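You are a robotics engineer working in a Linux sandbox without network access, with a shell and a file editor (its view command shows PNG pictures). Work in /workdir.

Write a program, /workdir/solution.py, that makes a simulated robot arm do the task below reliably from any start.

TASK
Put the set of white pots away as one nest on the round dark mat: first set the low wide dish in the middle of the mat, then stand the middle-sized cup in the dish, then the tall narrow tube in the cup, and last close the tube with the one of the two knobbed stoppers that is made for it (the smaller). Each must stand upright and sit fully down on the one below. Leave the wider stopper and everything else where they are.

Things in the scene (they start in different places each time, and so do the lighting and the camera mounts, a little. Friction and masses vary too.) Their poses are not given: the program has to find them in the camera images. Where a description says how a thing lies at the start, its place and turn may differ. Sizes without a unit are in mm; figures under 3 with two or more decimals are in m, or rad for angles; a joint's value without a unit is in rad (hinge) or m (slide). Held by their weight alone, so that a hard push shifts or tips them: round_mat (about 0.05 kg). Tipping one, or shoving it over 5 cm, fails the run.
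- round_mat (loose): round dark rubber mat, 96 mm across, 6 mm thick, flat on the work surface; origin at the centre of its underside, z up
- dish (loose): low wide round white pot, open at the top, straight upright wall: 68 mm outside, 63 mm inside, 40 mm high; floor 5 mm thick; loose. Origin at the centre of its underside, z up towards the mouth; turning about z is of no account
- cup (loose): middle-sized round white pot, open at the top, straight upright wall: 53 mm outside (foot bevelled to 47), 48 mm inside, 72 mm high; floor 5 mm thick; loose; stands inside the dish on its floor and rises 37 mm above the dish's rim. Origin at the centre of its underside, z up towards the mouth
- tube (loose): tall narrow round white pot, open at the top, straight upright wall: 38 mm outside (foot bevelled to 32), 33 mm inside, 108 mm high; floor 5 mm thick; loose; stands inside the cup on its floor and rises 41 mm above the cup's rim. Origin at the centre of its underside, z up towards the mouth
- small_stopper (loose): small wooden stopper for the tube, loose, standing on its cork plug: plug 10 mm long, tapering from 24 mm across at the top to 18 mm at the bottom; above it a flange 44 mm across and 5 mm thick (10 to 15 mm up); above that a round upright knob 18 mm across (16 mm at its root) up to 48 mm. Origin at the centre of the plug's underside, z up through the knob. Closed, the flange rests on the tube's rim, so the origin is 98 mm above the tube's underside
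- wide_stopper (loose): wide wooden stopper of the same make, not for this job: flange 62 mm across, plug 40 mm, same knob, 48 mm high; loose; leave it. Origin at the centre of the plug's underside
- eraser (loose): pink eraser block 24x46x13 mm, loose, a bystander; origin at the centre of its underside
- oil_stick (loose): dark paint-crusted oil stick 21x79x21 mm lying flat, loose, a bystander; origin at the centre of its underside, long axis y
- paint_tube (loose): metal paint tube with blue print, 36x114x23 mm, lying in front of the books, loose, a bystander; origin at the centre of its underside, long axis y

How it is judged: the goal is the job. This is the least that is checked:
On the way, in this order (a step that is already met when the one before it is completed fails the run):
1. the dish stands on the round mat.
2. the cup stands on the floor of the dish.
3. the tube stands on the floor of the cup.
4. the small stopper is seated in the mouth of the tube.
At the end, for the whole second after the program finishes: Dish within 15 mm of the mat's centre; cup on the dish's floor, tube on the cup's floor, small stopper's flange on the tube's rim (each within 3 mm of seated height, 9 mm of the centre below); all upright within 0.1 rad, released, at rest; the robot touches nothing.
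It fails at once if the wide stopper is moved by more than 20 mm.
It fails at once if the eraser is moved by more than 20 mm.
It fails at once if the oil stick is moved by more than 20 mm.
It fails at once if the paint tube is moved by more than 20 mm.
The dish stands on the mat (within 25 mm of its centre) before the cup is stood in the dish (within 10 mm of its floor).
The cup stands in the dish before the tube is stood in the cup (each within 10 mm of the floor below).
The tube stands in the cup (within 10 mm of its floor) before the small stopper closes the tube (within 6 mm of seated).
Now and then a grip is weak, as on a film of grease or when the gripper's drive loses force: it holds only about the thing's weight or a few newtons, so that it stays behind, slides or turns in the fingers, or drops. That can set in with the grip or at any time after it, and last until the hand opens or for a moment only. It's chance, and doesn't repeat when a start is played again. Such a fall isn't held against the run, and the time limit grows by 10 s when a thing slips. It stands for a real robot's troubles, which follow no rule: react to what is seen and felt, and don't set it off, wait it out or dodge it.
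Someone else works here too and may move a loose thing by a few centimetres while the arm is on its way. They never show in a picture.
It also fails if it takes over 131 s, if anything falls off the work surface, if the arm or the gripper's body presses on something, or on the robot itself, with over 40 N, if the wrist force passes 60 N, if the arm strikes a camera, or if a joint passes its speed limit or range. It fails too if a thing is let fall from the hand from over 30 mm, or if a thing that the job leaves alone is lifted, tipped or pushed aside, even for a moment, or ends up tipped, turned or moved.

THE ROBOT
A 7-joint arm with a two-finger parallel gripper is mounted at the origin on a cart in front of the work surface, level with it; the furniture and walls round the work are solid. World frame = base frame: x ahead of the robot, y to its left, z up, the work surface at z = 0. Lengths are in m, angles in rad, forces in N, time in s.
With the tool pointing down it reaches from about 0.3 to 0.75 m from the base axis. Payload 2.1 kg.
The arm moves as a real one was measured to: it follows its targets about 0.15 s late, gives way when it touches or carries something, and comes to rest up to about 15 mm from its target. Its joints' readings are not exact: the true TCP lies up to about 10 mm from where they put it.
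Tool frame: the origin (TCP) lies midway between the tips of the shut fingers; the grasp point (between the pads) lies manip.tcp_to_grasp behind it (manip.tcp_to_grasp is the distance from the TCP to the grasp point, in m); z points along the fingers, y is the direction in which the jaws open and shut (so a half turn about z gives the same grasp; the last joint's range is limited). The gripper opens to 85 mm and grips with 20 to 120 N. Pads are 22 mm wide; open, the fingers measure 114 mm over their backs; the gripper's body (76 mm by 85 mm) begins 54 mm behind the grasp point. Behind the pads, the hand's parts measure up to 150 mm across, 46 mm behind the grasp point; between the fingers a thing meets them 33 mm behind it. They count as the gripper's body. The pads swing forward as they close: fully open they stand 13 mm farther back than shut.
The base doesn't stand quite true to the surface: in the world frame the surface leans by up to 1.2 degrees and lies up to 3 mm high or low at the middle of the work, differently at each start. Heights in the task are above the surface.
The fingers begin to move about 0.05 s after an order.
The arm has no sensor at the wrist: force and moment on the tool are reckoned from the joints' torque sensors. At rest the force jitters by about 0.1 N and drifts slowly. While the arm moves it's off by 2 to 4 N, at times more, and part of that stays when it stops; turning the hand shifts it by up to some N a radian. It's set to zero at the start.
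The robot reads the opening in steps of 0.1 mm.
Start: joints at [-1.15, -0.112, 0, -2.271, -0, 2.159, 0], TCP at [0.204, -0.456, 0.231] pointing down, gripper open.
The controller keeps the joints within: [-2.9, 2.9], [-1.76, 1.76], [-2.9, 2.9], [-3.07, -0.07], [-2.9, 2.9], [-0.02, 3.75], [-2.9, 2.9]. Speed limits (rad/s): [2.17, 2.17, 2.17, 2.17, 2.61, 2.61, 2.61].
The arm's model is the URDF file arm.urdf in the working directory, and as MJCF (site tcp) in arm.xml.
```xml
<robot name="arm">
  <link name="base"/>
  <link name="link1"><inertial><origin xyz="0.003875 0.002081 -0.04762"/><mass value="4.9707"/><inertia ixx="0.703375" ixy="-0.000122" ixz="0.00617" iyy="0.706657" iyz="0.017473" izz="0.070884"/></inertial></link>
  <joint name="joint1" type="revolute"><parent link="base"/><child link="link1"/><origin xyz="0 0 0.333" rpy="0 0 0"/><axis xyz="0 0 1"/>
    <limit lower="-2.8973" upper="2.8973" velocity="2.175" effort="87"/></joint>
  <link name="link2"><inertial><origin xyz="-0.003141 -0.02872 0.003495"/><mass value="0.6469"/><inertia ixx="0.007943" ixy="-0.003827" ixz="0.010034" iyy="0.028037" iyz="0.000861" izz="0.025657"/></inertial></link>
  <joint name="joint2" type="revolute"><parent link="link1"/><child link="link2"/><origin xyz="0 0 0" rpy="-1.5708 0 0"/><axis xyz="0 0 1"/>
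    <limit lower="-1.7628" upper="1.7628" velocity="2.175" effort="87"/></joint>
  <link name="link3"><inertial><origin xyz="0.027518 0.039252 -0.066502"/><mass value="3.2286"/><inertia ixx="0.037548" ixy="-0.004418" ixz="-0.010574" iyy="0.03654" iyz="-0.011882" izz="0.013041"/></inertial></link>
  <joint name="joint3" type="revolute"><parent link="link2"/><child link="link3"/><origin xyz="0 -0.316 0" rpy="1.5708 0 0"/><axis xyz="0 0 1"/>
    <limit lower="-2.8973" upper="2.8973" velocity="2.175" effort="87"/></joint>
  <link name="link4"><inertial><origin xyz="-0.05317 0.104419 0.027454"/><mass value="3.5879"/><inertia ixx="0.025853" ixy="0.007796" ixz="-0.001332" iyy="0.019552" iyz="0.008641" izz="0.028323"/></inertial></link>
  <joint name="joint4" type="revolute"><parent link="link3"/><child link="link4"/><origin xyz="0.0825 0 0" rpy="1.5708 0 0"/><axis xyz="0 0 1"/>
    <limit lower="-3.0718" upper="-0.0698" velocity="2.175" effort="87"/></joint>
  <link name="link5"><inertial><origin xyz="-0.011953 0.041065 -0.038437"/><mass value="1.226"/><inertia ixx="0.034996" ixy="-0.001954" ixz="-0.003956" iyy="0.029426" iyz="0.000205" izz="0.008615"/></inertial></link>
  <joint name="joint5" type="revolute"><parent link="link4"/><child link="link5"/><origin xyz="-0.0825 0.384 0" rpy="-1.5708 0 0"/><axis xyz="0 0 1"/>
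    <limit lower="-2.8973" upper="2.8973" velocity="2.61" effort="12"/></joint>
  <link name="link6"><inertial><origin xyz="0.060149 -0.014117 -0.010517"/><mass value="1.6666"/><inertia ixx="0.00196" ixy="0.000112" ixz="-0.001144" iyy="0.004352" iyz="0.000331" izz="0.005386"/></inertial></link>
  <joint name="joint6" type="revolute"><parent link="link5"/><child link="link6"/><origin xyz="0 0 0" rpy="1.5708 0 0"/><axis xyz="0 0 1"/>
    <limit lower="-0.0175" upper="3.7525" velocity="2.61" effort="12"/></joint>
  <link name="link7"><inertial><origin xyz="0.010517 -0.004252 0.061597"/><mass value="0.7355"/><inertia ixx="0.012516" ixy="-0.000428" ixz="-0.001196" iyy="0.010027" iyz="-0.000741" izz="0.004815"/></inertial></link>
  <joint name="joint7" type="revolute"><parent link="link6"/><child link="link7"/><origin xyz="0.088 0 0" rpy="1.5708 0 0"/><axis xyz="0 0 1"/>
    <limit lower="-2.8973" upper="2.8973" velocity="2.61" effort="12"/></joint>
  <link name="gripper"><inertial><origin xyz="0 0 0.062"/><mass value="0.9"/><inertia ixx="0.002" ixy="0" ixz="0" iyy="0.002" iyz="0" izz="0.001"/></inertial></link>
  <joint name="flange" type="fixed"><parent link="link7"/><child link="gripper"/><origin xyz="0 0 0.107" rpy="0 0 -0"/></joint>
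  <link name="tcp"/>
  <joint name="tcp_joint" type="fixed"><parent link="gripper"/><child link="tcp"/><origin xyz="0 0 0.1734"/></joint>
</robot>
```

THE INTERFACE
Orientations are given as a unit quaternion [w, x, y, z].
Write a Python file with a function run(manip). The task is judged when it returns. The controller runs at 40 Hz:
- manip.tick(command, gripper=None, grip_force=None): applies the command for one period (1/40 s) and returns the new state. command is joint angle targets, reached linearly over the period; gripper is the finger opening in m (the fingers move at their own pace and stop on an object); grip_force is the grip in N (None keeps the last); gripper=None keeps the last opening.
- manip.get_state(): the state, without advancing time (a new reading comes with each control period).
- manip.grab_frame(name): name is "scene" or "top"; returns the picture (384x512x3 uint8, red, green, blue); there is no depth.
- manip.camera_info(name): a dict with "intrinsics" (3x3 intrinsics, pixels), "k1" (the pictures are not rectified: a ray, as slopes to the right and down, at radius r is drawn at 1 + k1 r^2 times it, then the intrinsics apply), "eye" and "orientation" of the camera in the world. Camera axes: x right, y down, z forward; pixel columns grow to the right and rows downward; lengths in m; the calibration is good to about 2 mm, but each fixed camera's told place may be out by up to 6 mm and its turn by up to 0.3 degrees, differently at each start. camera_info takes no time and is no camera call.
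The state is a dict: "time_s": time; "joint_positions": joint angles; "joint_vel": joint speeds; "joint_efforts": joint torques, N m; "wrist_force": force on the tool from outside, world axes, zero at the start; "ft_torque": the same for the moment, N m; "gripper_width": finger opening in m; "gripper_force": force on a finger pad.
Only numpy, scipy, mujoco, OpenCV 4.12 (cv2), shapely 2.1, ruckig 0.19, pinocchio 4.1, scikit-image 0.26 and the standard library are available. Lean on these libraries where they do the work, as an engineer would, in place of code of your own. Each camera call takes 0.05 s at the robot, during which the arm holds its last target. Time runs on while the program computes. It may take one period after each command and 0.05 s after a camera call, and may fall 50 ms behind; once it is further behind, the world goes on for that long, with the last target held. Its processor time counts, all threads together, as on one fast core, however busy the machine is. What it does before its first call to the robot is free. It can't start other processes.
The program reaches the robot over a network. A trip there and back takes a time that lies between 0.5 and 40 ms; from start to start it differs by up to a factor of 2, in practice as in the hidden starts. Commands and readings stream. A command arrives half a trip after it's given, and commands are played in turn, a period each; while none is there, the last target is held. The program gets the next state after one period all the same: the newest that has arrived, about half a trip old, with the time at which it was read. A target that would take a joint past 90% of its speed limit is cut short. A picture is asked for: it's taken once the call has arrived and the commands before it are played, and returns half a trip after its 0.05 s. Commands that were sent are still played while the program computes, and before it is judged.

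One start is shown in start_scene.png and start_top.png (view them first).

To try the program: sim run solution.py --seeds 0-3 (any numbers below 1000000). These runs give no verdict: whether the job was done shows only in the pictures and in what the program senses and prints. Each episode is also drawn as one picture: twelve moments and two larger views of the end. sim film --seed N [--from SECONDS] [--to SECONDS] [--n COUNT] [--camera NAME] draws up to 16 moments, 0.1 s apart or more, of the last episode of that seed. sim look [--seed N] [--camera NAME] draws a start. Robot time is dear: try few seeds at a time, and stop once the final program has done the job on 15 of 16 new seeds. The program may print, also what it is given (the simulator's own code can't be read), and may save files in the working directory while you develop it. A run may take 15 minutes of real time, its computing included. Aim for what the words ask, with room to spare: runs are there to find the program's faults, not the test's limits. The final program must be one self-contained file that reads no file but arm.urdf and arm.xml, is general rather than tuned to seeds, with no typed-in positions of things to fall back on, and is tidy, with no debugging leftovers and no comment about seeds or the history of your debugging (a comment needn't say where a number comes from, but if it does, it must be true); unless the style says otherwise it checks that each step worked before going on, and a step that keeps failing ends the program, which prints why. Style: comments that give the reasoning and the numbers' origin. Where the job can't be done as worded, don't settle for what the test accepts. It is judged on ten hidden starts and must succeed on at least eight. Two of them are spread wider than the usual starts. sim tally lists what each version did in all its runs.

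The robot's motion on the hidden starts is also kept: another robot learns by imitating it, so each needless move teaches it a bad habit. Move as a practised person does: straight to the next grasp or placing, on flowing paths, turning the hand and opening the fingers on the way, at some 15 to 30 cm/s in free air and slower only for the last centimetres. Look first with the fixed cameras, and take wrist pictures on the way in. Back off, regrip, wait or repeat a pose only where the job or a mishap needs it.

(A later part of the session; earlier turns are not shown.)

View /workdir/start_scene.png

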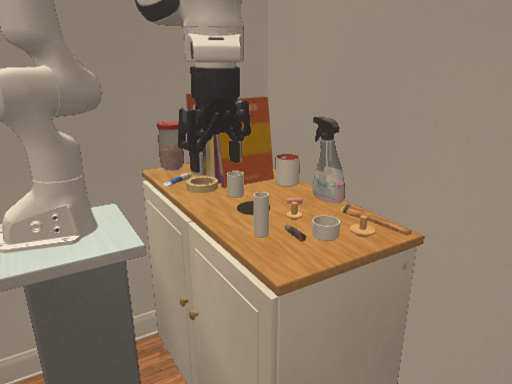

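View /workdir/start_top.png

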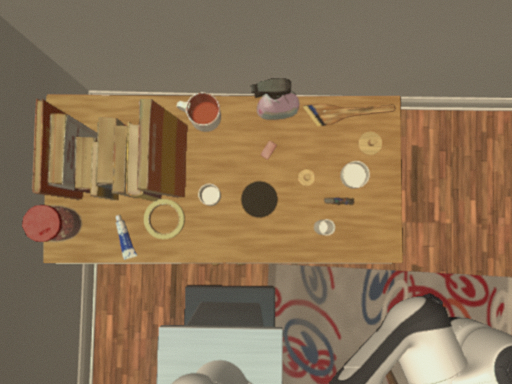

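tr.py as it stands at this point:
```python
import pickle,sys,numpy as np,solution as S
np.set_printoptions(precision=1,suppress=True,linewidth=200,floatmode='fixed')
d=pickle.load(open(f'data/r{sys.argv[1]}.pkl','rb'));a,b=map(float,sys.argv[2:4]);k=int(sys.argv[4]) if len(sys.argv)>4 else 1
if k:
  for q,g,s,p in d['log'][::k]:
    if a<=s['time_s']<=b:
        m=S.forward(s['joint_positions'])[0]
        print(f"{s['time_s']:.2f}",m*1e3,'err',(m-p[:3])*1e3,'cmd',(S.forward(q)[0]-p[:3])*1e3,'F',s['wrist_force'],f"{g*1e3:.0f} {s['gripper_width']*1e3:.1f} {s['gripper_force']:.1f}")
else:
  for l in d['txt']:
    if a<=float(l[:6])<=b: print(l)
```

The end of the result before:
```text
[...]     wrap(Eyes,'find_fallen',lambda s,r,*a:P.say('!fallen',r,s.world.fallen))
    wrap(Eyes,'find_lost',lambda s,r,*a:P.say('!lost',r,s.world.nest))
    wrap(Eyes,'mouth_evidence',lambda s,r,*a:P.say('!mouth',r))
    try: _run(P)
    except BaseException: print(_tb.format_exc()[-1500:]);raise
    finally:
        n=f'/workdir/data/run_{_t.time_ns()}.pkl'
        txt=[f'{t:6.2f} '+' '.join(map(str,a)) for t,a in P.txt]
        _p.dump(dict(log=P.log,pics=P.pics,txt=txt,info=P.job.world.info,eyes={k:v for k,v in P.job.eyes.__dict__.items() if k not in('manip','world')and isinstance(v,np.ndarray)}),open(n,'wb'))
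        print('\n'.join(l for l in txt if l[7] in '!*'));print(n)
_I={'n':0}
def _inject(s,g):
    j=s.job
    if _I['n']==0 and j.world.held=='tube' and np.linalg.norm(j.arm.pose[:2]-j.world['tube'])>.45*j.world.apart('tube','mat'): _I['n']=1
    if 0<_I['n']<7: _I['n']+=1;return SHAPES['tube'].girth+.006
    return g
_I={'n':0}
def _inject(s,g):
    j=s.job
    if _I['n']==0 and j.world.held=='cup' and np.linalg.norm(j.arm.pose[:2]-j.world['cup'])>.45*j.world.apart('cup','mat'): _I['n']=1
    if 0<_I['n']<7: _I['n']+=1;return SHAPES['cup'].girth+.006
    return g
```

```bash
cd /workdir && cat show.py ed.py stress2.py; ls data | head -50; python tr.py f7 10 60 0 | head -120
```

```text
import pickle,sys,cv2,numpy as np,solution as S
# show.py seed:time[:cam] ...
def restore(d,p):
    w=S.World.__new__(S.World);w.__dict__.update(pickle.loads(pickle.dumps(p['w'])));e=S.Eyes(None,w);e.__dict__.update(d['eyes'])
    v=S.View(p['cam'],p['im'],(p['a']['joint_positions']+p['b']['joint_positions'])/2,0,w.project(p['cam'],e.bare));return w,e,v
if __name__=='__main__':
  ims=[]
  for a in sys.argv[1:]:
    s,t,c=(a+':scene').split(':')[:3];d=pickle.load(open(f'data/r{s}.pkl','rb'))
    p=min((p for p in d['pics'] if p['cam']==c),key=lambda p:abs(p['b']['time_s']-float(t)));w,e,v=restore(d,p)
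    o=np.array([170,100]);im=cv2.resize(p['im'][100:290,170:410],None,fx=4,fy=4,interpolation=cv2.INTER_CUBIC)
    for n in w.found:
        for u in e.pattern(v,n)[1]: cv2.circle(im,tuple(((u-o+.5)*4).astype(int)),1,(0,255,0),-1)
    cv2.putText(im,f"{s} {p['t']:.2f}",(5,25),0,.8,(255,255,255),2);ims.append(im)
  ims+=[0*ims[0]]*(len(ims)%2)
  cv2.imwrite('z.png',np.vstack([np.hstack(ims[i:i+2]) for i in range(0,len(ims),2)])[...,::-1])
class Ed:
    def __init__(s,f='solution.py'): s.f=f;s.s=open(f).read()
    def rep(s,a,b):
        assert s.s.count(a)==1,(s.s.count(a),a);s.s=s.s.replace(a,b)
    def span(s,a,b,new):
        assert s.s.count(a)==1,(s.s.count(a),a);i=s.s.index(a);j=s.s.index(b,i) if b else len(s.s);s.s=s.s[:i]+new+s.s[j:]
    def save(s): open(s.f,'w').write(s.s)
import sys,pickle,copy,numpy as np,solution as S,cv2
from collections import Counter
from show import restore
np.set_printoptions(precision=1,suppress=True,linewidth=200)
C={};r=np.random.default_rng(0);errs={}
for seed in sys.argv[1:]:
    d=pickle.load(open(f'data/r{seed}.pkl','rb'));tt=[float(l[:6]) for l in d['txt'] if 'descend' in l];fr=[]
    for p in d['pics'][2:]:
        p['w'].setdefault('best_view',{n:{} for n in S.SHAPES});p['w'].setdefault('fallen',{});p['w'].setdefault('slant',0)
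        if p['cam']!='scene':continue
        w,e,v=restore(d,p)
        if len(w.nest)==4 and not w.held or p is d['pics'][-1] and len(w.nest)==5:
            k=len(w.nest);w.nest=list(S.NEST);w.x[w.index['stopper']]=w['tube'];fr.append(f"{k}:{v.coloured_like('stopper')[cv2.erode(e.cover(v,['stopper'],0),S.disc_kernel(1))>0].mean():.2f}");w,e,v=restore(d,p)
        if min(abs(p['b']['time_s']-np.array(tt)))>.03 or len(w.nest)==5:continue
        n='mat' if w.held else S.NEST[len(w.nest)];key=n+str(len(w.nest))*(n=='mat');b=w[n];x=e.find(v,n,28)
        if np.linalg.norm(w[n]-b)>.004 or x!='seen':print(seed,round(p['t'],2),key,x,(w[n]-b)*1e3)
        truth=w[n];st=copy.deepcopy(w.__dict__)
        for k in range(12):
            w.__dict__.update(copy.deepcopy(st));a=r.uniform(0,6.3);dd=r.uniform(.014,.045)*np.array([np.cos(a),np.sin(a)])
            for m in (w.nest if n=='mat' else [n]):w.x[w.index[m]]+=dd
            pt=e.pattern(v,n);ip=v.refine(*pt,np.zeros(2));rv=v.match(*pt,np.array([28,11]));ts=w.project('scene',w.above(truth,0))-w.project('scene',w.above(w[n],0));tm=v.refine(*pt,ts)
            x=e.find(v,n,28);er=np.linalg.norm(w[n]-truth)
            o='gone' if x=='gone' else 'ok' if er<.006 else 'missed' if np.linalg.norm(w[n]-truth-dd)<.005 else 'wrong';C.setdefault(key,Counter())[o]+=1
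            if o!='ok' and seed!='7':print(seed,key,o,dd*1e3,*[f'{m.support:.2f}/{m.denial:.2f}' for m in(ip,rv,tm)],rv.shift-ts,round(er*1e3))
            if o=='ok':errs.setdefault(key,[]).append(er*1e3)
    f=[(l[2]['gripper_force']) for i,l in enumerate(d['log']) if l[1]==0 and d['log'][i-14][1]==0]
    0 and print(seed,'stopper share',*fr,'min pad force',round(min(f),1))
for k in C:print(k,dict(C[k]),np.mean(errs[k]).round(1))
probe1.pkl
r0.pkl
r1.pkl
r10.pkl
r11.pkl
r12.pkl
r2.pkl
r3.pkl
r4.pkl
r40.pkl
r5.pkl
r6.pkl
r7.pkl
r8.pkl
r9.pkl
rf12.pkl
rf7.pkl
rf9.pkl
s0.pkl
s1.pkl
s10.pkl
s11.pkl
s12.pkl
s13.pkl
s2.pkl
s3.pkl
s4.pkl
s5.pkl
s6.pkl
s7.pkl
s8.pkl
s9.pkl
 10.94 touched True
 10.94 *let go cup grip [-1.5 -0.  40.6] off seat [-1.6  0.2  0.3]
 11.03     top HAND 0.88 0.0 [-0.   0.3] tcp err [ 2.4  6.5 -3. ]
 11.03     top mat 7 hidden 0.14 0.0 [ 2.4 -8.2] [ 622.8 -334.7]
 11.03     top dish 7 hidden 0.12 0.0 [-6.   7.9] [ 625.7 -332.9]
 11.03     top tube 7 hidden 0.19 0.0 [-6.8 -4.9] [ 431.2 -224.7]
 11.03     top stopper 7 seen 0.91 0.09 [0.1 0.1] [424.3  44.4]
 11.03     top wide stopper 7 seen 0.8 0.2 [0.  0.2] [581.3   8.1]
 11.09     scene HAND 0.97 0.0 [0.1 0.2] tcp err [ 2.3  6.4 -3.2]
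 11.09     scene mat 7 seen 0.64 0.0 [-0.1  0.2] [ 622.7 -334.7]
 11.09     scene dish 7 seen 0.73 0.0 [ 0.1 -0.4] [ 625.6 -332.9]
 11.09     scene tube 7 seen 0.77 0.0 [-0.   0.1] [ 431.1 -224.8]
 11.09     scene stopper 7 glimpsed 0.42 0.0 [ 0.1 -0.2] [424.3  44.3]
 11.09     scene wide stopper 7 glimpsed 0.39 0.03 [ 0.1 -0. ] [581.2   8.1]
 11.12 travel [ 0.429 -0.231  0.131  0.012  0.001 -0.673]
 12.65     scene HAND 1.0 0.0 [ 0.7 -0.3] tcp err [ 1.7  4.4 -2.3]
 12.65     scene cup 7 glimpsed 0.3 0.0 [0.5 0.2] [ 624.3 -333.7]
 12.65     scene tube 28 seen 0.77 0.0 [0.  0.1] [ 431.  -224.9]
 12.65 descend [  0.6   0.8 -56.7   0.1   0.2   0.4]
 13.62 touched False
 13.72     top HAND 0.97 0.0 [ 0.1 -0. ] tcp err [ 1.1  4.4 -2.3]
 13.72     top mat 7 seen 0.73 0.03 [-0.1  0. ] [ 622.6 -334.9]
 13.72     top dish 7 glimpsed 0.44 0.0 [-0.4 -0. ] [ 625.5 -333.1]
 13.72     top stopper 7 seen 0.94 0.06 [-0.1  0. ] [424.2  44.3]
 13.72     top wide stopper 7 seen 0.89 0.11 [-0.2 -0. ] [581.2   8. ]
 13.78     scene HAND 0.68 0.0 [-0.1 -0.1] tcp err [ 1.   4.4 -2.5]
 13.78     scene mat 7 seen 0.64 0.0 [-0.1  0.2] [ 622.6 -334.9]
 13.78     scene dish 7 seen 0.72 0.0 [ 0.  -0.5] [ 625.4 -333.1]
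 13.78     scene cup 7 glimpsed 0.28 0.0 [0.1 0.1] [ 624.3 -333.7]
 13.78     scene stopper 7 glimpsed 0.42 0.0 [ 0.1 -0.2] [424.2  44.3]
 13.78     scene wide stopper 7 hidden 0.2 0.0 [ 0.2 -0. ] [581.1   8. ]
 13.95 take tube [-0.7 -0.  74.2] 0.037632 50.13159781694412
 13.95 travel [ 0.621 -0.342  0.18   0.008 -0.001 -0.638]
 15.12 *let go tube grip [-0.7 -0.  74.2] off seat [-50.2  30.8  94.8]
 15.12 !MISHAP it slipped from the fingers
 15.39     scene HAND 1.0 0.0 [-0.2  0.1] tcp err [ 2.7  5.8 -3.4]
 15.39 !MOVED tube [30.  21.1]
 15.39     scene tube 28 gone 0.22 0.14 [ 3.8 -4.4] [ 574.1 -302.9]
 15.39 travel [ 2.04e-01 -3.30e-01  2.31e-01 -0.00e+00  1.00e-03 -1.15e+00]
 17.87     top HAND 0.67 0.0 [-0.8 -0.2] tcp err [ 2.4  2.6 -2.2]
 17.87     top mat 7 seen 0.73 0.03 [-0.1 -0. ] [ 622.3 -334.8]
 17.87     top dish 7 glimpsed 0.38 0.0 [-0.4 -0.2] [ 625.1 -333. ]
 17.87     top stopper 7 seen 0.94 0.06 [-0.1  0. ] [423.6  44.4]
 17.87     top wide stopper 7 seen 0.86 0.14 [ 0.  -0.1] [580.7   8.2]
 17.87     scene HAND 1.0 0.0 [ 0.1 -0.5] tcp err [ 2.4  2.6 -2.3]
 17.87     scene mat 7 glimpsed 0.31 0.0 [0.2 0. ] [ 622.3 -335. ]
 17.87     scene dish 7 seen 0.52 0.02 [ 0.1 -0.6] [ 625.1 -333.2]
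 17.87     rejected
 17.87     scene cup 7 hidden 0.27 0.0 [ 1.6 -0. ] [ 624.  -333.8]
 17.92     scene stopper 7 glimpsed 0.44 0.0 [-0.1 -0.1] [423.6  44.3]
 17.92     scene wide stopper 7 seen 0.84 0.0 [-0.  -0.2] [580.7   8.1]
 17.92     rejected
 17.92 !MOVED tube [-34.4 -14.1]
 17.92     top tube 170 seen 0.69 0.02 [ 6.1 14.1] [ 539.6 -317. ]
 18.08 !mouth -1.8433794247848825
 18.08 !mouth -5.659390457283049
 18.08 !MOVED tube [0. 0.]
 18.08     top tube 7 seen 0.97 0.03 [-0.7  0. ] [ 545.  -314.9]
 18.08 !fallen True {}
 18.08 !lost True ['mat', 'dish', 'cup']
 18.08 travel [ 0.548 -0.407  0.06   0.006  0.005 -1.509]
 20.07     scene HAND 0.94 0.0 [-0.5 -0. ] tcp err [ 2.3  5.9 -3.2]
 20.07     scene cup 7 glimpsed 0.25 0.0 [-5.   5.9] [ 624.  -333.8]
 20.07     scene tube 28 seen 0.8 0.0 [-0.4  0.5] [ 544.4 -314.9]
 20.07 descend [ -0.    0.7 -53.7   0.6   0.6   1. ]
 21.02 touched False
 21.12     top HAND 0.92 0.0 [ 0.  -0.1] tcp err [ 2.1  6.1 -3. ]
 21.12     top mat 7 glimpsed 0.48 0.03 [-0.  0.] [ 622.2 -335. ]
 21.12     top dish 7 glimpsed 0.3 0.0 [-0.4 -0.4] [ 625.1 -333.2]
 21.12     top stopper 7 seen 0.97 0.03 [-0.1  0. ] [423.6  44.4]
 21.12     top wide stopper 7 seen 0.91 0.09 [-0.2 -0.3] [580.6   8.1]
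 21.18     rejected
 21.18     scene HAND 0.97 0.0 [-0.2  3. ] tcp err [ 2.1  6.1 -3. ]
 21.18     scene mat 7 glimpsed 0.22 0.0 [0.1 0.1] [ 622.2 -335. ]
 21.18     scene dish 7 glimpsed 0.28 0.0 [ 0.  -0.7] [ 625.1 -333.2]
 21.18     scene cup 7 hidden 0.22 0.06 [7.7 6.8] [ 624.1 -333.7]
 21.18     scene stopper 7 glimpsed 0.42 0.0 [ 0.2 -0.1] [423.6  44.4]
 21.18     scene wide stopper 7 seen 0.84 0.0 [-0.  -0.1] [580.6   8.1]
 21.38 take tube [-86.2   0.  -10.1] 0.035392 51.16481164237484
 21.38 !MISHAP it lay where it could not be stood up
 21.38 travel [ 0.462 -0.393  0.029 -0.006  0.009 -2.886]
 21.82 *let go tube grip [-86.2   0.  -10.1] off seat [-78.6  18.8  34.4]
 21.82 !MISHAP it slipped from the fingers
 22.05 travel [ 2.04e-01 -4.06e-01  2.31e-01 -0.00e+00  1.00e-03 -1.15e+00]
 24.25     top HAND 0.72 0.0 [ 0.  -0.2] tcp err [ 3.3  2.9 -2.5]
 24.25     top mat 7 seen 0.78 0.03 [-0.  -0.1] [ 622.2 -334.9]
 24.25     top dish 7 glimpsed 0.41 0.0 [-0.5 -0.2] [ 625.1 -333.1]
 24.25     top stopper 7 seen 0.91 0.09 [-0.1 -0. ] [423.6  44.5]
 24.25     top wide stopper 7 seen 0.88 0.12 [-0.2 -0.1] [580.7   8.2]
 24.25     scene HAND 0.97 0.0 [-0.  -0.3] tcp err [ 3.3  2.9 -2.5]
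 24.25     scene mat 7 glimpsed 0.27 0.0 [0.2 0. ] [ 622.2 -334.9]
 24.25     scene dish 7 seen 0.52 0.0 [ 0.2 -0.7] [ 625.1 -333.1]
 24.25     rejected
 24.25     scene cup 7 hidden 0.3 0.0 [ 1.6 -0.1] [ 624.1 -333.7]
 24.30     scene stopper 7 glimpsed 0.44 0.0 [ 0.1 -0. ] [423.7  44.5]
 24.30     scene wide stopper 7 seen 0.84 0.0 [-0. -0.] [580.7   8.2]
 24.30     top tube 170 seen 0.72 0.05 [1.3 2.2] [ 541.4 -317.8]
 24.46 !mouth -1.6318760691638796
 24.46 !mouth -6.15502596188207
 24.46 !MOVED tube [0. 0.]
 24.46     top tube 7 seen 0.92 0.08 [-0.6  0.1] [ 547.1 -315.7]
 24.46 !fallen True {}
 24.46 !lost True ['mat', 'dish', 'cup']
 24.46 travel [ 0.548 -0.408  0.06   0.007  0.006 -1.528]
 26.39     scene HAND 1.0 0.0 [-0.3  0.2] tcp err [ 2.3  6.  -3.1]
 26.39     rejected
 26.39     scene cup 7 hidden 0.28 0.0 [ 1.2 -0.2] [ 624.1 -333.7]
 26.39     scene tube 28 seen 0.8 0.0 [-0.3  0.4] [ 546.7 -315.7]
 26.39 descend [  0.3   0.7 -53.6   0.3   0.3   0.9]
 27.34 touched False
 27.43     top HAND 0.94 0.0 [-0.1 -0.1] tcp err [ 2.1  6.1 -3. ]
 27.43     top mat 7 seen 0.5 0.03 [-0.   0.1] [ 622.1 -335. ]
 27.43     top dish 7 glimpsed 0.33 0.02 [ 0.9 -1.4] [ 625.1 -333.2]
 27.43     top stopper 7 seen 1.0 0.0 [-0.2 -0.1] [423.6  44.5]
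 27.43     top wide stopper 7 seen 0.89 0.11 [-0.2 -0. ] [580.6   8.1]
 27.49     rejected
 27.49     scene HAND 0.97 0.0 [-0.2  3. ] tcp err [ 2.1  6.1 -3. ]
 27.49     scene mat 7 glimpsed 0.22 0.0 [0.1 0.1] [ 622.1 -335. ]
 27.49     scene dish 7 hidden 0.2 0.0 [ 0.4 -1. ] [ 625.1 -333.2]
 27.49     scene cup 7 hidden 0.2 0.08 [8.  6.7] [ 624.2 -333.7]
```

```bash
cd /workdir && python tr.py f7 21.2 22 1 | head -40; cat > t1.py <<'E'
import sys,pickle,numpy as np,solution as S
from show import restore
np.set_printoptions(precision=1,suppress=True,linewidth=200)
for seed in sys.argv[1:]:
    d=pickle.load(open(f'data/r{seed}.pkl','rb'))
    for p in d['pics']:
        p['w'].setdefault('best_view',{n:{} for n in S.SHAPES});p['w'].setdefault('fallen',{});p['w'].setdefault('slant',0)
        if p['cam']!='top' or len(p['w']['nest'])<3:continue
        w,e,v=restore(d,p)
        for n in w.nest[2:4]:
            pt=e.pattern(v,n);a=v.refine(*pt,np.zeros(2));b=v.match(*pt,np.array([4,4]))
            print(seed,round(p['t'],1),n,w.held,*[f'{m.support:.2f}/{m.denial:.2f}/{m.contrast:.2f} {m.shift}' for m in(a,b)])
E
python t1.py f7 f12 6 8 10 11 40
```

```text
21.20 [ 546.6 -405.9    7.7] err [-1.3  0.6  1.0] cmd [ 7.6 -4.0 -1.6] F [-0.3 -1.7  2.3] 0 52.4 0.0
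21.23 [ 546.7 -405.9    7.4] err [-1.2  0.6  0.7] cmd [ 7.6 -4.0 -1.6] F [-0.3 -1.6  2.0] 0 48.7 0.0
21.25 [ 546.7 -405.9    7.2] err [-1.2  0.6  0.5] cmd [ 7.6 -4.0 -1.6] F [-0.4 -1.5  2.0] 0 44.9 0.0
21.27 [ 546.7 -405.9    7.0] err [-1.2  0.6  0.3] cmd [ 7.6 -4.0 -1.6] F [-0.7 -1.5  1.7] 0 41.1 0.0
21.30 [ 546.8 -406.0    6.9] err [-1.1  0.5  0.2] cmd [ 7.6 -4.0 -1.6] F [ 0.0 -1.4  2.0] 0 37.3 0.0
21.32 [ 547.1 -406.2    7.2] err [-0.8  0.3  0.5] cmd [ 7.6 -4.0 -1.6] F [-1.2  0.2  2.0] 0 35.4 51.2
21.35 [ 547.7 -406.7    7.8] err [-0.2 -0.1  1.1] cmd [ 7.6 -4.0 -1.6] F [ 0.3 -0.9 -0.4] 0 35.4 51.2
21.38 [ 548.0 -406.8    8.0] err [ 0.1 -0.3  1.3] cmd [ 7.6 -4.0 -1.6] F [ 0.2 -1.1 -0.4] 0 35.4 51.2
21.40 [ 548.0 -406.8    7.9] err [ 0.1 -0.3  1.2] cmd [ 7.0 -3.7 -1.0] F [ 0.0 -1.3 -0.2] 0 35.4 51.2
21.43 [ 547.8 -406.7    7.6] err [-0.1 -0.2  0.9] cmd [ 5.7 -2.6  1.3] F [ 0.1 -0.9 -0.2] 0 35.4 51.2
21.45 [ 547.7 -406.6    7.2] err [-0.2 -0.1  0.3] cmd [ 3.3 -0.6  4.8] F [-0.0 -0.4  0.9] 0 35.4 51.3
21.48 [ 547.7 -406.6    7.2] err [-0.2 -0.1 -0.1] cmd [0.3 1.7 8.4] F [-0.6  0.1  1.0] 0 35.4 51.3
21.50 [ 547.9 -406.7    7.3] err [-0.0 -0.2 -0.7] cmd [-2.3  3.7 11.6] F [-0.0 -0.4  0.1] 0 35.4 51.3
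21.52 [ 547.9 -406.7    7.3] err [ 0.0 -0.2 -1.7] cmd [-4.1  5.1 14.2] F [-0.1 -0.7 -0.3] 0 35.4 51.1
21.55 [ 548.0 -406.8    7.4] err [ 0.1 -0.3 -3.2] cmd [-5.2  5.9 16.4] F [-0.1 -0.3 -0.5] 0 35.4 51.1
21.57 [ 548.1 -406.8    7.6] err [ 0.2 -0.3 -4.9] cmd [-6.1  6.6 18.4] F [-0.3 -0.0 -1.2] 0 35.6 40.2
21.60 [ 548.1 -406.9    8.1] err [ 0.2 -0.4 -6.9] cmd [-7.0  7.1 20.3] F [-0.2 -0.0 -1.6] 0 36.1 18.0
21.62 [ 548.1 -406.8    9.0] err [ 0.2 -0.3 -9.0] cmd [-7.8  7.5 22.1] F [ 0.4 -0.3 -2.9] 0 36.2 12.1
21.65 [ 548.0 -406.8   10.5] err [  0.1  -0.3 -10.9] cmd [-8.5  7.8 23.6] F [-0.2 -0.0 -3.6] 0 36.2 10.2
21.68 [ 547.9 -406.7   12.6] err [  0.1  -0.2 -12.7] cmd [-9.1  8.0 24.8] F [ 0.1  0.4 -3.7] 0 36.2 9.8
21.70 [ 547.9 -406.7   15.4] err [  0.2  -0.2 -14.1] cmd [-9.7  8.1 25.7] F [-0.4 -0.6 -3.2] 0 36.2 9.2
21.73 [ 548.0 -406.7   19.0] err [  0.4  -0.3 -15.3] cmd [-10.1   8.2  26.3] F [ 0.7 -1.7 -3.1] 0 36.2 8.2
21.75 [ 548.0 -406.7   23.2] err [  0.6  -0.3 -16.1] cmd [-10.6   8.2  26.6] F [ 0.3 -0.4 -3.4] 0 36.2 6.6
21.77 [ 548.1 -406.8   28.0] err [  1.0  -0.4 -16.5] cmd [-10.9   8.1  26.5] F [ 0.3 -0.7 -2.4] 0 36.1 0.0
21.80 [ 548.3 -406.9   33.5] err [  1.4  -0.5 -16.6] cmd [-11.3   8.0  26.1] F [ 0.4 -1.5 -2.3] 0 32.3 0.0
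21.82 [ 548.4 -406.9   39.5] err [  1.8  -0.6 -16.3] cmd [-11.6   7.8  25.4] F [ 1.4 -0.3 -1.1] 0 28.2 0.0
21.85 [ 548.4 -406.9   45.8] err [  2.3  -0.7 -15.7] cmd [-11.5   7.5  23.5] F [ 0.6 -0.4 -1.3] 68 24.3 0.0
21.88 [ 548.3 -406.8   52.3] err [  2.6  -0.6 -14.9] cmd [-9.4  6.1 17.9] F [ 1.1 -0.7 -1.6] 68 20.3 0.0
21.90 [ 548.1 -406.6   59.0] err [  2.9  -0.5 -13.6] cmd [-7.7  4.7 11.5] F [ 1.4 -1.4 -0.7] 68 20.3 0.0
21.93 [ 547.7 -406.4   65.5] err [  2.9  -0.3 -11.8] cmd [-6.0  3.4  5.1] F [1.6 0.2 0.0] 68 23.6 0.0
21.95 [ 547.2 -406.1   71.8] err [ 2.6 -0.1 -9.3] cmd [-4.5  2.2 -0.4] F [ 0.3 -1.4 -0.2] 68 27.2 0.0
21.98 [ 546.6 -405.8   77.5] err [ 2.3  0.2 -6.3] cmd [-3.4  1.4 -4.4] F [ 0.7 -0.5  1.0] 68 30.9 0.0
22.00 [ 546.0 -405.6   82.3] err [ 1.8  0.4 -3.1] cmd [-2.9  1.1 -5.8] F [ 0.5 -0.4  2.3] 68 34.7 0.0
f7 11.0 cup None 0.33/0.00/0.60 [ 0.3 -1.4] 0.33/0.00/0.60 [ 0.3 -1.4]
f7 13.7 cup None 0.81/0.00/0.87 [-0.  -0.8] 0.83/0.00/0.87 [-0.  -0.7]
f7 17.7 cup None 0.86/0.00/0.88 [ 0.5 -2. ] 0.86/0.00/0.88 [ 0.5 -2. ]
f7 21.1 cup None 0.72/0.00/0.87 [ 0.6 -1.9] 0.70/0.00/0.87 [ 0.6 -1.9]
f7 24.1 cup None 0.84/0.00/0.88 [ 0.5 -1.9] 0.84/0.00/0.88 [ 0.5 -1.9]
f7 27.4 cup None 0.69/0.00/0.87 [ 0.6 -1.9] 0.69/0.00/0.87 [ 0.6 -1.9]
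f7 30.9 cup None 0.88/0.00/0.87 [ 0.5 -1.8] 0.88/0.00/0.87 [ 0.5 -1.8]
f7 34.7 cup None 0.84/0.00/0.88 [ 0.5 -1.9] 0.84/0.00/0.88 [ 0.5 -1.9]
f7 41.2 cup None 0.67/0.00/0.82 [ 0.5 -2. ] 0.67/0.00/0.82 [ 0.5 -2. ]
f7 45.3 cup None 0.84/0.00/0.88 [ 0.4 -2. ] 0.84/0.00/0.88 [ 0.4 -2. ]
f7 48.4 cup None 0.88/0.00/0.86 [ 0.4 -2.1] 0.88/0.00/0.86 [ 0.4 -2.1]
Traceback (most recent call last):
  File "/workdir/t1.py", line 11, in <module>
    pt=e.pattern(v,n);a=v.refine(*pt,np.zeros(2));b=v.match(*pt,np.array([4,4]))
  File "/workdir/solution.py", line 491, in pattern
    hidden |= self.barred
              ^^^^^^^^^^^
AttributeError: 'Eyes' object has no attribute 'barred'. Did you mean: 'bare'?
```

```bash
cd /workdir && sed -i "s/e.__dict__.update(d\['eyes'\])/e.barred=np.zeros((384,512),np.uint8);e.__dict__.update(d['eyes'])/" show.py && python t1.py f12 1 2 3 4 5 6 8 9 10 11 12 40 | awk '{split($5,a,"/"); if (a[1]>0.45) print}'
```

```text
f12 14.1 cup None 0.73/0.00/0.85 [-0.1 -0.9] 0.75/0.00/0.85 [-0.1 -0.9]
f12 20.0 cup None 0.47/0.00/0.86 [ 0.1 -0.9] 0.47/0.00/0.86 [ 0.  -0.9]
f12 20.0 tube None 0.72/0.00/0.86 [-0.2 -1.5] 0.72/0.00/0.87 [-0.3 -1.5]
f12 23.9 cup None 0.47/0.00/0.87 [-0.  -0.9] 0.47/0.00/0.87 [-0.1 -0.9]
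f12 23.9 tube None 0.69/0.00/0.88 [-0.2 -1.5] 0.67/0.00/0.88 [-0.2 -1.5]
1 26.2 tube None 0.75/0.00/0.76 [ 0.2 -0.8] 0.75/0.00/0.76 [ 0.2 -0.8]
3 14.1 cup None 0.61/0.00/0.86 [ 1.  -1.1] 0.72/0.00/0.91 [-1.4  4. ]
3 19.8 tube None 0.66/0.00/0.84 [ 1.  -1.5] 0.69/0.00/0.84 [ 1.  -1.6]
4 12.6 cup None 0.64/0.00/0.86 [-0.  -0.7] 0.70/0.00/0.86 [-3.5  4.6]
4 18.1 tube None 0.61/0.00/0.84 [ 0.2 -0.6] 0.61/0.00/0.83 [ 0.2 -0.6]
5 15.9 cup None 0.66/0.00/0.91 [ 0.2 -0.2] 0.66/0.00/0.91 [ 0.3 -0.1]
5 16.9 cup None 0.64/0.00/0.91 [ 0.2 -0.3] 0.66/0.00/0.91 [ 0.3 -0. ]
5 17.1 cup None 0.64/0.00/0.91 [ 0.2 -0.2] 0.67/0.00/0.91 [ 0.2 -0.2]
5 19.4 cup None 0.66/0.00/0.92 [ 0.2 -0.4] 0.66/0.00/0.92 [ 0.2 -0.3]
5 22.6 cup None 0.64/0.00/0.91 [ 0.3 -0.2] 0.64/0.00/0.91 [ 0.3 -0.2]
5 28.0 tube None 0.73/0.00/0.87 [-0.1 -0.4] 0.73/0.00/0.87 [-0.1 -0.4]
6 14.4 cup None 0.70/0.00/0.85 [ 0.2 -0.4] 0.69/0.00/0.85 [ 0.1 -0.5]
6 17.5 cup None 0.69/0.00/0.85 [ 0.1 -0.5] 0.67/0.00/0.86 [ 0.1 -0.5]
6 20.2 cup None 0.69/0.00/0.84 [ 0.2 -0.6] 0.70/0.00/0.84 [ 0.1 -0.6]
6 25.5 tube None 0.66/0.00/0.83 [ 0.3 -0.6] 0.67/0.00/0.83 [ 0.3 -0.6]
9 15.1 cup None 0.78/0.00/0.86 [-0.3 -0.5] 0.78/0.00/0.86 [-0.3 -0.4]
9 21.1 tube None 0.84/0.00/0.84 [-0.1 -0.7] 0.84/0.00/0.84 [-0.1 -0.7]
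9 24.6 tube None 0.84/0.00/0.86 [-0.1 -0.8] 0.84/0.00/0.86 [-0.1 -0.8]
10 13.8 cup None 0.72/0.02/0.82 [-0.4 -1. ] 0.69/0.02/0.83 [-0.4 -1. ]
10 19.0 tube None 0.67/0.00/0.82 [-0.  -1.2] 0.67/0.00/0.82 [-0.  -1.2]
11 13.4 cup None 0.70/0.00/0.78 [ 0.3 -0.2] 0.70/0.00/0.78 [ 0.3 -0.2]
11 19.3 tube None 0.72/0.02/0.75 [-0.3 -0.5] 0.72/0.02/0.75 [-0.3 -0.5]
12 14.1 cup None 0.81/0.00/0.84 [-0.2 -0.9] 0.81/0.00/0.84 [-0.3 -0.9]
12 20.1 cup None 0.52/0.00/0.84 [-0.1 -0.9] 0.48/0.00/0.84 [-0.3 -0.8]
12 20.1 tube None 0.73/0.00/0.86 [-0.2 -1.6] 0.73/0.00/0.86 [-0.2 -1.6]
12 25.3 cup None 0.48/0.00/0.87 [-0.1 -0.9] 0.53/0.00/0.85 [-0.2 -0.9]
12 25.3 tube None 0.72/0.00/0.87 [-0.1 -1.6] 0.72/0.00/0.88 [-0.1 -1.6]
12 29.2 cup None 0.50/0.00/0.84 [-0.2 -0.9] 0.52/0.00/0.84 [-0.4 -0.9]
12 29.2 tube None 0.73/0.00/0.85 [-0.2 -1.6] 0.73/0.00/0.85 [-0.2 -1.6]
12 33.1 cup None 0.48/0.00/0.84 [-0.2 -0.9] 0.52/0.00/0.84 [-0.3 -0.9]
12 33.1 tube None 0.70/0.00/0.86 [-0.2 -1.6] 0.70/0.00/0.86 [-0.2 -1.6]
12 36.9 cup None 0.50/0.00/0.85 [-0.2 -0.9] 0.52/0.00/0.85 [-0.3 -0.9]
12 36.9 tube None 0.69/0.00/0.87 [-0.2 -1.6] 0.69/0.00/0.87 [-0.2 -1.6]
40 16.8 cup None 0.80/0.00/0.79 [ 0.  -0.2] 0.80/0.00/0.79 [ 0.  -0.2]
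40 24.5 tube None 0.81/0.00/0.78 [-0.3 -0.6] 0.81/0.00/0.78 [-0.3 -0.6]
```

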